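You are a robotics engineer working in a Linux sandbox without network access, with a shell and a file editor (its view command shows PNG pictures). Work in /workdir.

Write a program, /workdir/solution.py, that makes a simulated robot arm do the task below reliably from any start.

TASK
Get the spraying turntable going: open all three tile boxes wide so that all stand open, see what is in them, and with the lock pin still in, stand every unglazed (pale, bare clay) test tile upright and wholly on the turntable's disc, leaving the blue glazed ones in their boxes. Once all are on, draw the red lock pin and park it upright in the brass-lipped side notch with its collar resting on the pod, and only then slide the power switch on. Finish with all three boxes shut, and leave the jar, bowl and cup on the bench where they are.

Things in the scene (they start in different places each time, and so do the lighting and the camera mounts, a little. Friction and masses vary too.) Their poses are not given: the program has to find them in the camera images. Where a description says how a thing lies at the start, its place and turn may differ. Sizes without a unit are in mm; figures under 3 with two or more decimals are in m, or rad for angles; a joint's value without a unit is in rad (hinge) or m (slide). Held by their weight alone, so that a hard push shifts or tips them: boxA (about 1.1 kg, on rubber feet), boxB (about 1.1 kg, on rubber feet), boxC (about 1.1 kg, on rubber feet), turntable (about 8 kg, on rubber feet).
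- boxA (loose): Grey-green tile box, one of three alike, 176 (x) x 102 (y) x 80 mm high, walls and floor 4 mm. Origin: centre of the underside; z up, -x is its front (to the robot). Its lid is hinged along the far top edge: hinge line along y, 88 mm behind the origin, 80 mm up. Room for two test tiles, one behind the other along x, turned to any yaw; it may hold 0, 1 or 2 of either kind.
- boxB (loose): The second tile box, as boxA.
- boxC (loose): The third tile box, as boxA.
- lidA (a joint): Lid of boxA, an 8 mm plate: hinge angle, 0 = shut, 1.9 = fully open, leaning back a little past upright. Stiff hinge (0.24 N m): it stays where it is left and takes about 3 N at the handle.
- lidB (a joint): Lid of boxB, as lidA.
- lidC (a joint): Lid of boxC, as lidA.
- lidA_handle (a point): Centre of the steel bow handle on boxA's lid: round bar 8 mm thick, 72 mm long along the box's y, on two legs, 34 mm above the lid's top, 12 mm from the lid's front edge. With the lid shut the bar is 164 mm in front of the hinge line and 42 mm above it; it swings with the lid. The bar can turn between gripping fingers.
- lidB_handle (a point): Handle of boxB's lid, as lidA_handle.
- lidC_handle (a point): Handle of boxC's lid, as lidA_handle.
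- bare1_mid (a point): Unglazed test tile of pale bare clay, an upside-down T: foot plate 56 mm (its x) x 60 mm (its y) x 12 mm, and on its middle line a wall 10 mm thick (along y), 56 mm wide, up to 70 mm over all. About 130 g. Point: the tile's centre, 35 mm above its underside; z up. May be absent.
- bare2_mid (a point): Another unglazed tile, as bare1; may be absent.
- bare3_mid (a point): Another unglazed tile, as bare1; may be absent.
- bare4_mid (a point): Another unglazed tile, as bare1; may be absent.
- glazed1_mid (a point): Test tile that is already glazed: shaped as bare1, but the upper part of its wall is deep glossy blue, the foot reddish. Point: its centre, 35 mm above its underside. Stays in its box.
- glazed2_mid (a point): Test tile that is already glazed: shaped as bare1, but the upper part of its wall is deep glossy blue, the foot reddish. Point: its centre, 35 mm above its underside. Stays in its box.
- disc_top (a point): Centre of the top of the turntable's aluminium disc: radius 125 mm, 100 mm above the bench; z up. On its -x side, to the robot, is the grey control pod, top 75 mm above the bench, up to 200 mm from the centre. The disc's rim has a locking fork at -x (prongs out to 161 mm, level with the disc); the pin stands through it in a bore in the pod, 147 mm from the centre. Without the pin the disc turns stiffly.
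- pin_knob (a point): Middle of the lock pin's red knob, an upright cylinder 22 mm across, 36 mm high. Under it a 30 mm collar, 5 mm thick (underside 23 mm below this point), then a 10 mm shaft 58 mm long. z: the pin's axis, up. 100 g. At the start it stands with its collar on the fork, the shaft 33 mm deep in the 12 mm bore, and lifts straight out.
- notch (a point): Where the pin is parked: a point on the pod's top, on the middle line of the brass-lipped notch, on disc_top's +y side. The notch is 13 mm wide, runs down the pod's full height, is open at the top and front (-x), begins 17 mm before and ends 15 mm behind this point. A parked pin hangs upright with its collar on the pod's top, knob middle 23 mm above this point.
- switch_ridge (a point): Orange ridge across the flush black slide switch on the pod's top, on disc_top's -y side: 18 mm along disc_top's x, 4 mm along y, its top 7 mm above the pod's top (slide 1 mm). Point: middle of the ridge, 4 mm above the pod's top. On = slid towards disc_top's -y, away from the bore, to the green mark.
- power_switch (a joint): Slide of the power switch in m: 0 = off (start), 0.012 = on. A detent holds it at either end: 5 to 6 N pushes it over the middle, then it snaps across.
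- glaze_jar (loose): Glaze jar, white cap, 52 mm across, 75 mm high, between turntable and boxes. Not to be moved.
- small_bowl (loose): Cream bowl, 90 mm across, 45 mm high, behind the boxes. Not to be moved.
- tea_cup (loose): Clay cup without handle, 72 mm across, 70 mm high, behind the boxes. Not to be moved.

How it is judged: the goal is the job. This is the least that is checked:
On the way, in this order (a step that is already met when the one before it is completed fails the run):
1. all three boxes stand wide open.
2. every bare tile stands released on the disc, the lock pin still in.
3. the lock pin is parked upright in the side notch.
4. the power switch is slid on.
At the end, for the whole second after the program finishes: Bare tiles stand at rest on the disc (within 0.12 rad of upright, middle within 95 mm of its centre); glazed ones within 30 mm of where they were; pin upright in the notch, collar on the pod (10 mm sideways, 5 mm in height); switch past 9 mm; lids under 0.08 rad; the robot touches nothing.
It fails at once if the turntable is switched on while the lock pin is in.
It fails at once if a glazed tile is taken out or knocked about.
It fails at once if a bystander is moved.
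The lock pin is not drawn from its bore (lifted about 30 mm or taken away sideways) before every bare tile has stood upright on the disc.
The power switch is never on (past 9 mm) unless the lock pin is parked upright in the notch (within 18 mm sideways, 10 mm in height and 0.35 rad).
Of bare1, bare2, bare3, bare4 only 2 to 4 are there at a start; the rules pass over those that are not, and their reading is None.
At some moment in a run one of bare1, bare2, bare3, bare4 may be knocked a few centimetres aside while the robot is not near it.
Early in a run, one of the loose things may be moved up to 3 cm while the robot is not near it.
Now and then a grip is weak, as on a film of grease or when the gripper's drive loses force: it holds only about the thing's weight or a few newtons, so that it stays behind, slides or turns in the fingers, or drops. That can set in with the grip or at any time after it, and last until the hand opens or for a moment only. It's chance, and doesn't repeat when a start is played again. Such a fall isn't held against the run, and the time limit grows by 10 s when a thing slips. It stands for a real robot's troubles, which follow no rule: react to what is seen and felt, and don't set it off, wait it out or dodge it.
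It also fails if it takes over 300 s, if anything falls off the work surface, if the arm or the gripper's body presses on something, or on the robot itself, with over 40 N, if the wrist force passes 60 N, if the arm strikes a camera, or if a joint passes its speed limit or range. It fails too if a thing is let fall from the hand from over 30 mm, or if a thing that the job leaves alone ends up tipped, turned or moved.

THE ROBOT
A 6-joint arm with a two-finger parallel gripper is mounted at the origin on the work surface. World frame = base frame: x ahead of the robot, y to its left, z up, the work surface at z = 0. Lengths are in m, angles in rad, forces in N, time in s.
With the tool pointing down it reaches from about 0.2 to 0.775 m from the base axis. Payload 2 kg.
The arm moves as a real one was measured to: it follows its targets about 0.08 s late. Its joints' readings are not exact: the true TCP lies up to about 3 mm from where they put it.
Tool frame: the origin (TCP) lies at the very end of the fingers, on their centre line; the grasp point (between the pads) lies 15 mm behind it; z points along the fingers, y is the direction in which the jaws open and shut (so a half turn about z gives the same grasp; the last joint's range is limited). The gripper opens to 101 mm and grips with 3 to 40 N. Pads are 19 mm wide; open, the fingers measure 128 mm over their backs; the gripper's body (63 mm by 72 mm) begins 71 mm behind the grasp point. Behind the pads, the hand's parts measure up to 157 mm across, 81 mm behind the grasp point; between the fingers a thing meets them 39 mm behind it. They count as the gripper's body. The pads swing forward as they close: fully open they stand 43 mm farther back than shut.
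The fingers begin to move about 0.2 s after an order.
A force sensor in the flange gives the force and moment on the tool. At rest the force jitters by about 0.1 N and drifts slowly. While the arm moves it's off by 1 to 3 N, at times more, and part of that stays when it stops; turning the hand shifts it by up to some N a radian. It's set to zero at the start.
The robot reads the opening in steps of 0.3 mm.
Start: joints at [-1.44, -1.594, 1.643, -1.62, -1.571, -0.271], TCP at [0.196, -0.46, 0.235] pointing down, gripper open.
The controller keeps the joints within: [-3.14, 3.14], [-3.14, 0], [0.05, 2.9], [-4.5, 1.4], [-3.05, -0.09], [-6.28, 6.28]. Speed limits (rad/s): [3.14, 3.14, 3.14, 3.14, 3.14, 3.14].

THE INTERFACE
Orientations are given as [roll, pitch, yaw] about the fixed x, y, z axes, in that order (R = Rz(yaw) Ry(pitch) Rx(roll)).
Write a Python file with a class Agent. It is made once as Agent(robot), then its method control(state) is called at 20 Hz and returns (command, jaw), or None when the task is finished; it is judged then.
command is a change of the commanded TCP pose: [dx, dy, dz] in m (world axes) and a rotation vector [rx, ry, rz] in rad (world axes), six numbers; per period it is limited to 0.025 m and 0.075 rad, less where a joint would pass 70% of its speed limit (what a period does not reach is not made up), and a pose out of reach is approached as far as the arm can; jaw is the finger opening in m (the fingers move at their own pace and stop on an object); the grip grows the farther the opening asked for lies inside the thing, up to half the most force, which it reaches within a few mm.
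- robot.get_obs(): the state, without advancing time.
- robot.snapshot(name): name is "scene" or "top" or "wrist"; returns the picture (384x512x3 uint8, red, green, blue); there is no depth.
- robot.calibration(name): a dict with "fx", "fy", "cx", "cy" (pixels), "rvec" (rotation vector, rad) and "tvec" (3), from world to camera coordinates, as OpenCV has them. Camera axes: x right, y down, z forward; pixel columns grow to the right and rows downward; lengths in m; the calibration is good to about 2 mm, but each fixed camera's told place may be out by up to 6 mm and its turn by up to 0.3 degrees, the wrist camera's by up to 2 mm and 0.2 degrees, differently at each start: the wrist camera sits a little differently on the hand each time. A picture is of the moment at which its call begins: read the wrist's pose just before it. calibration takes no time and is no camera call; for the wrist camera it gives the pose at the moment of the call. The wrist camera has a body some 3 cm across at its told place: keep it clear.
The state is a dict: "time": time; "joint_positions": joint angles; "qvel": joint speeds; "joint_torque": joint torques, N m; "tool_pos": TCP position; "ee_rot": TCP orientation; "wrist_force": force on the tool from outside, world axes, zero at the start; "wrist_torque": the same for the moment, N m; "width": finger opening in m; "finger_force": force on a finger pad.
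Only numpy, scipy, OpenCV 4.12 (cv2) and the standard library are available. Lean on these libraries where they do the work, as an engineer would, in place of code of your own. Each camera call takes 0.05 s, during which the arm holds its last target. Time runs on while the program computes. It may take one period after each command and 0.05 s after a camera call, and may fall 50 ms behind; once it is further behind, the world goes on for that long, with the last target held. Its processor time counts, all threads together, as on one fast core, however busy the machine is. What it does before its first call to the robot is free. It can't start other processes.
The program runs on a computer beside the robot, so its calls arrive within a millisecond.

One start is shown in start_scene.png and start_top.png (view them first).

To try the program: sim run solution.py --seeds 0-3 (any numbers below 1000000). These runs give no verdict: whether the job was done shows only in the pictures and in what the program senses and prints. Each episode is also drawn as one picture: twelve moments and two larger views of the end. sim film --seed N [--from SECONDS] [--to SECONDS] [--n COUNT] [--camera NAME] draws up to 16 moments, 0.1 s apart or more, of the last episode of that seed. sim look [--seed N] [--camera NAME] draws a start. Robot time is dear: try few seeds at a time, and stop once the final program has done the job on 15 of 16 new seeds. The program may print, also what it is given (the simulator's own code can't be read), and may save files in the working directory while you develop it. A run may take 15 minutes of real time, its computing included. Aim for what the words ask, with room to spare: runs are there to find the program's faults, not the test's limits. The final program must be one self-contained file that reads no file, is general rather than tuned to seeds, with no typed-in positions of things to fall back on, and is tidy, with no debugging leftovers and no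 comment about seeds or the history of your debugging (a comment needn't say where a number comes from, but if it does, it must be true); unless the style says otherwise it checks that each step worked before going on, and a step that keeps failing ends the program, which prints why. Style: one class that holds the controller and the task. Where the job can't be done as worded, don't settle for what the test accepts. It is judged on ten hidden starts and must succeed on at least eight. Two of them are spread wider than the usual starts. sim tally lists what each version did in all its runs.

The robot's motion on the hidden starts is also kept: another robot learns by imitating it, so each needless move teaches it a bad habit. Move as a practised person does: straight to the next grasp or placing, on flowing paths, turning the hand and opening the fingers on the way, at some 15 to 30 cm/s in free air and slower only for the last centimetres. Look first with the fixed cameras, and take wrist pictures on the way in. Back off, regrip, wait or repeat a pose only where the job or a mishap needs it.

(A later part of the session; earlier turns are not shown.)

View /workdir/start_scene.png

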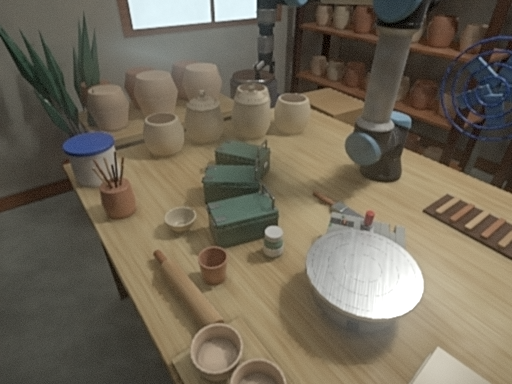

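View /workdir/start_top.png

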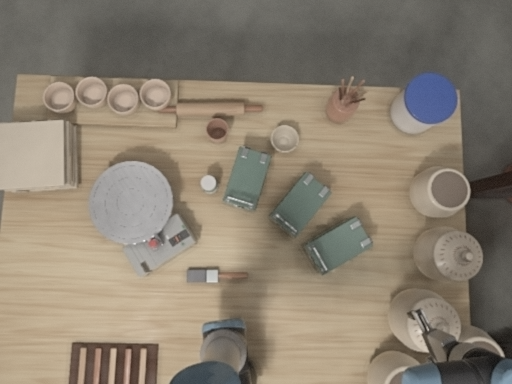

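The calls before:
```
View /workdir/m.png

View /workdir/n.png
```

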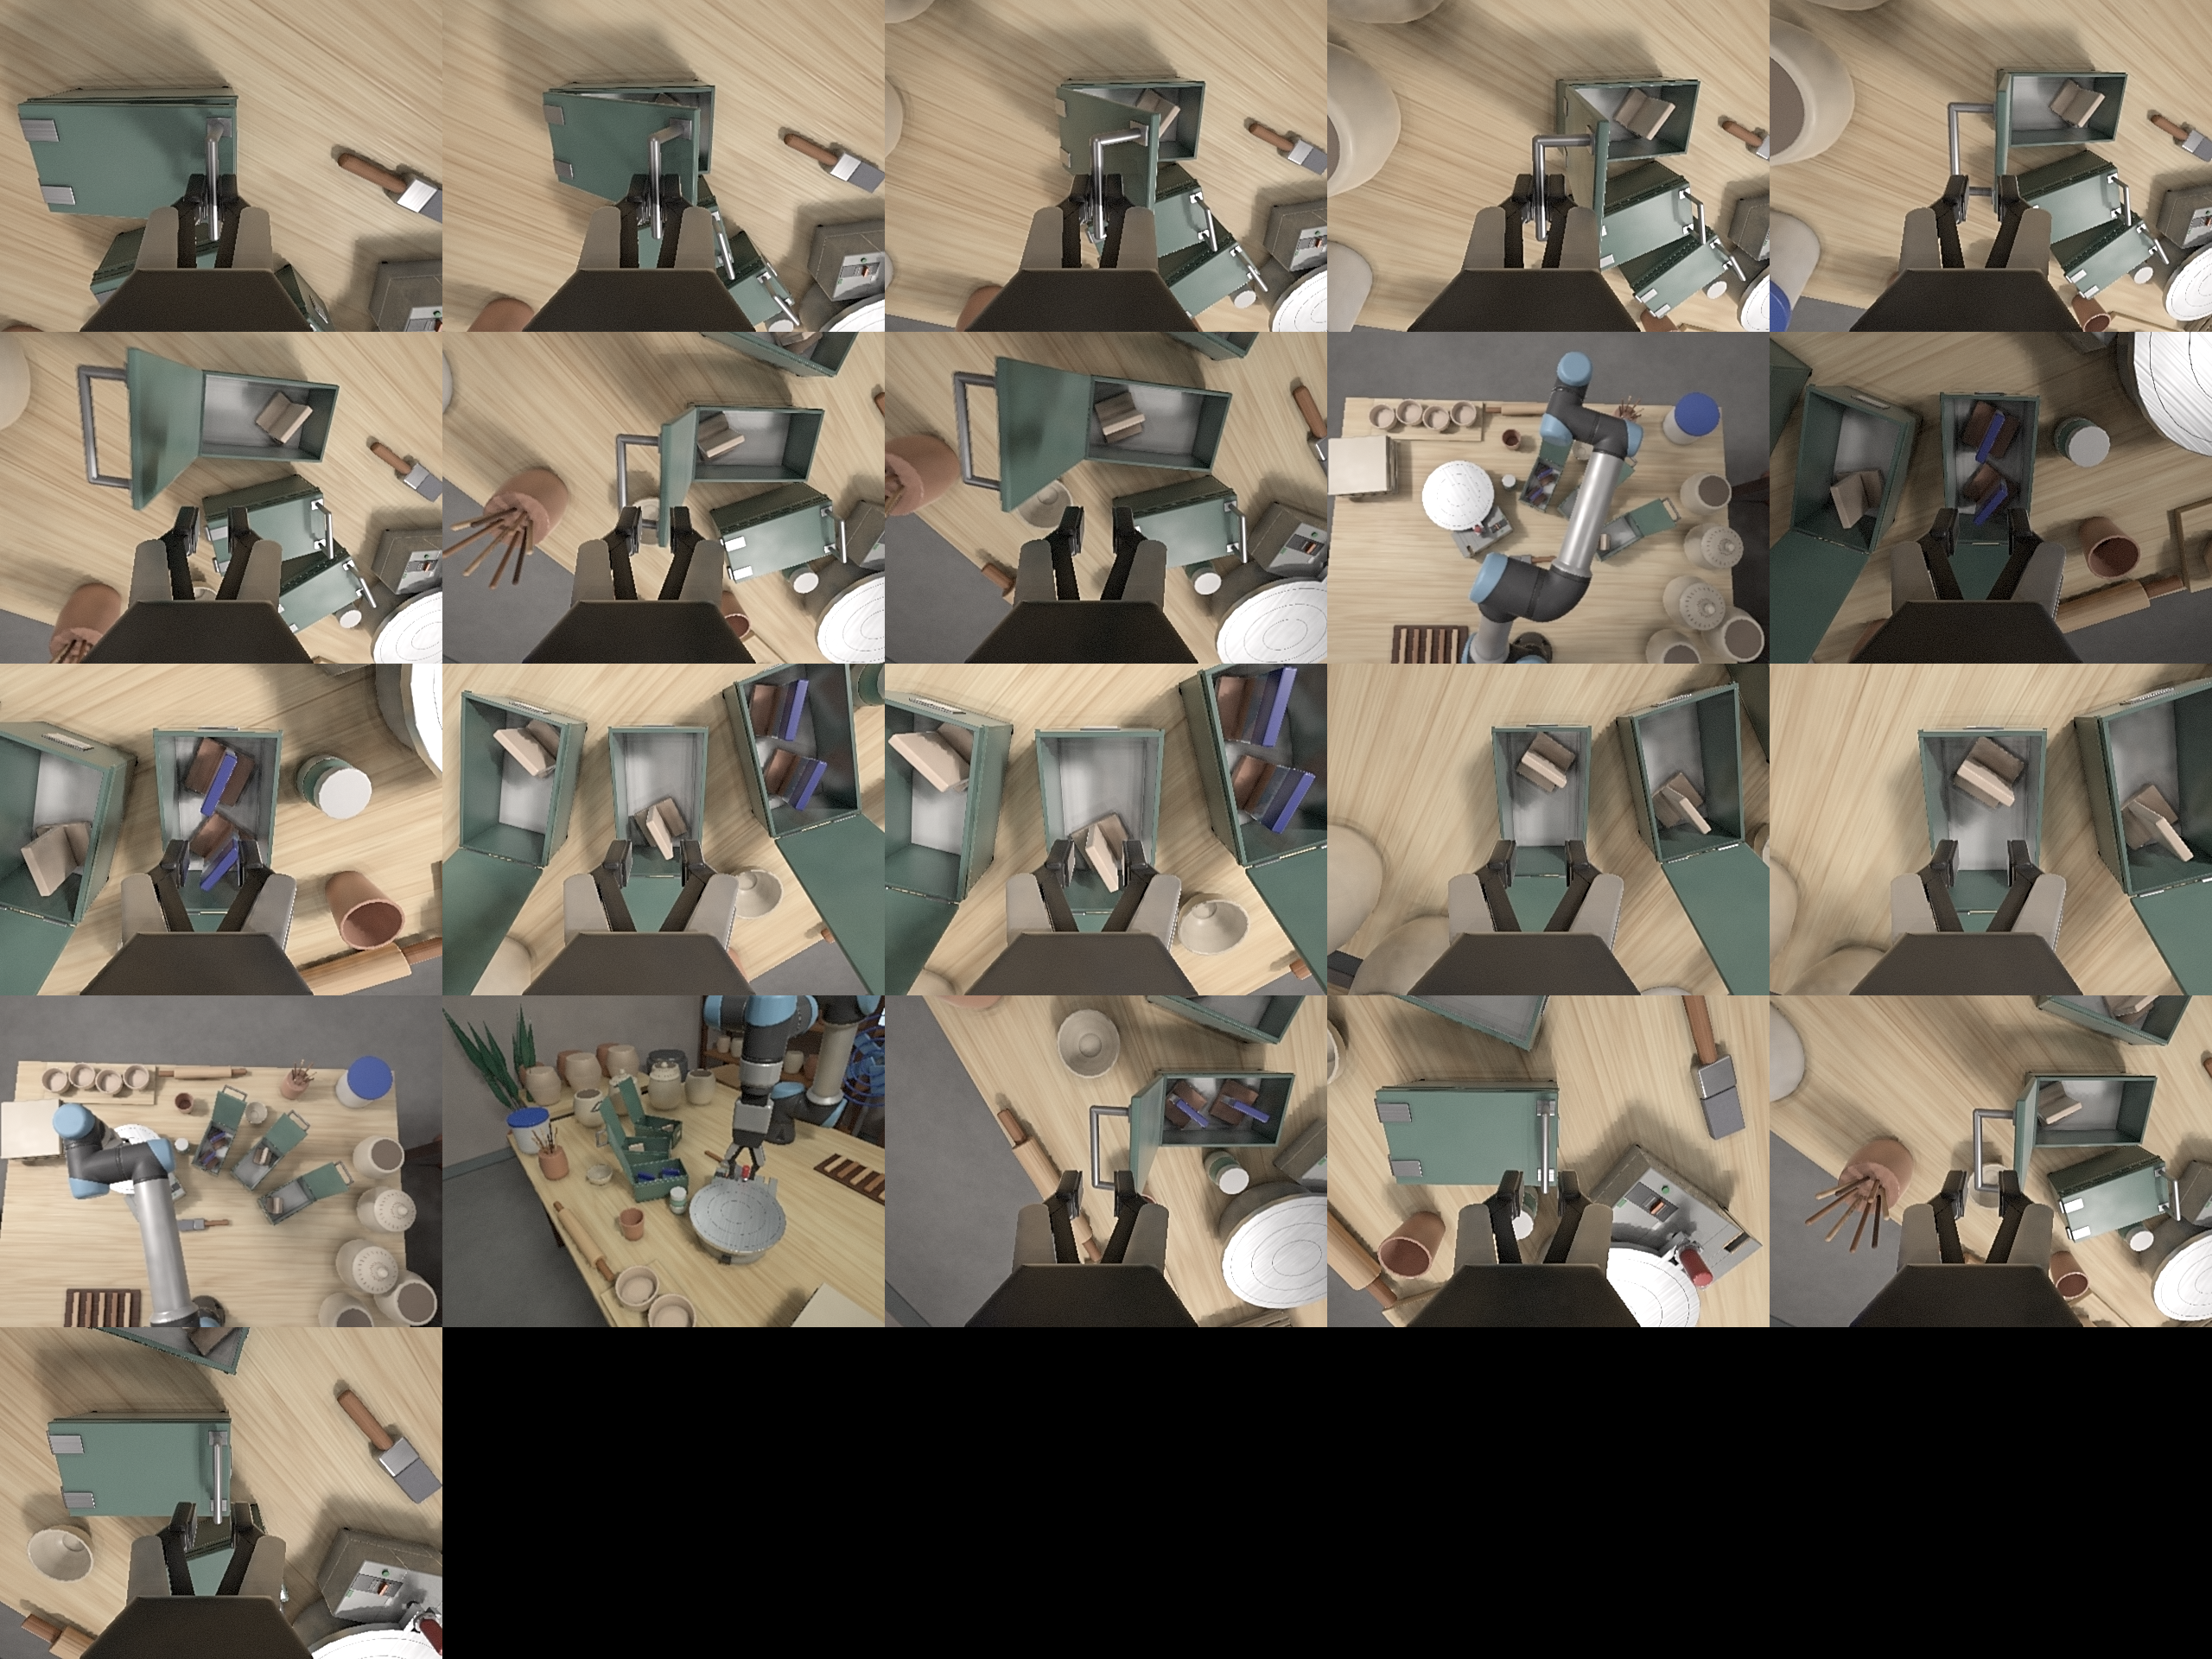

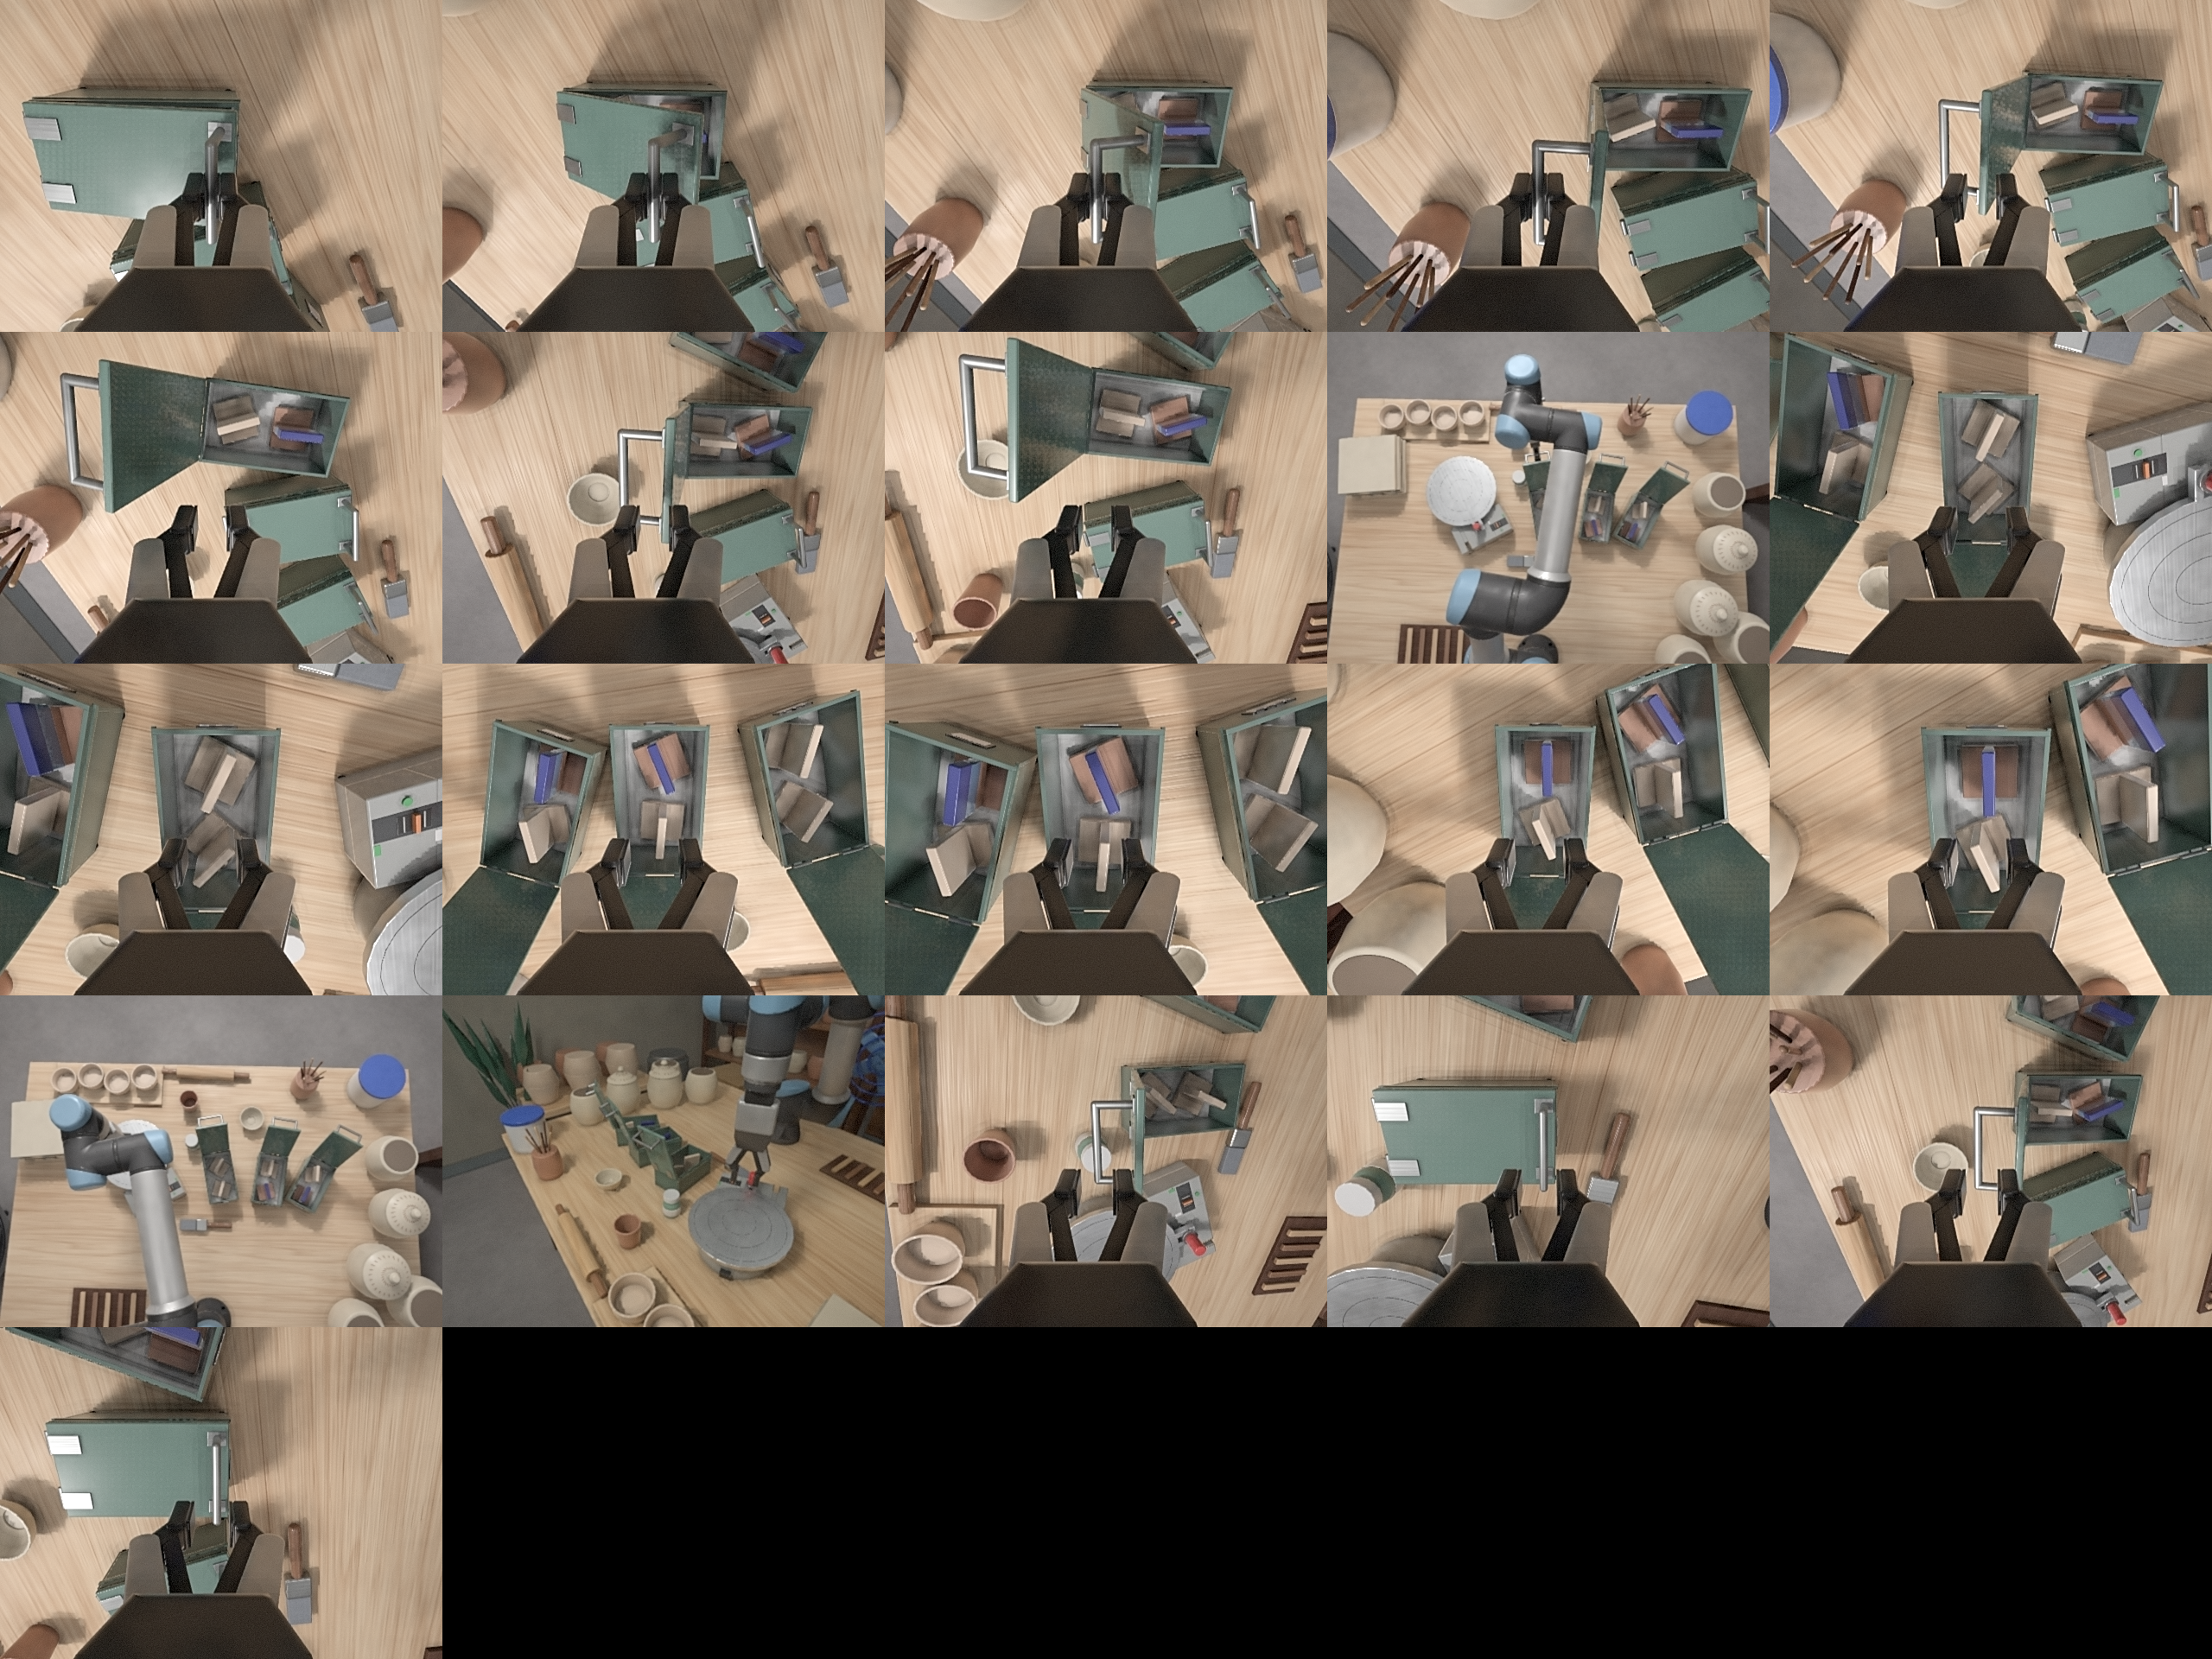

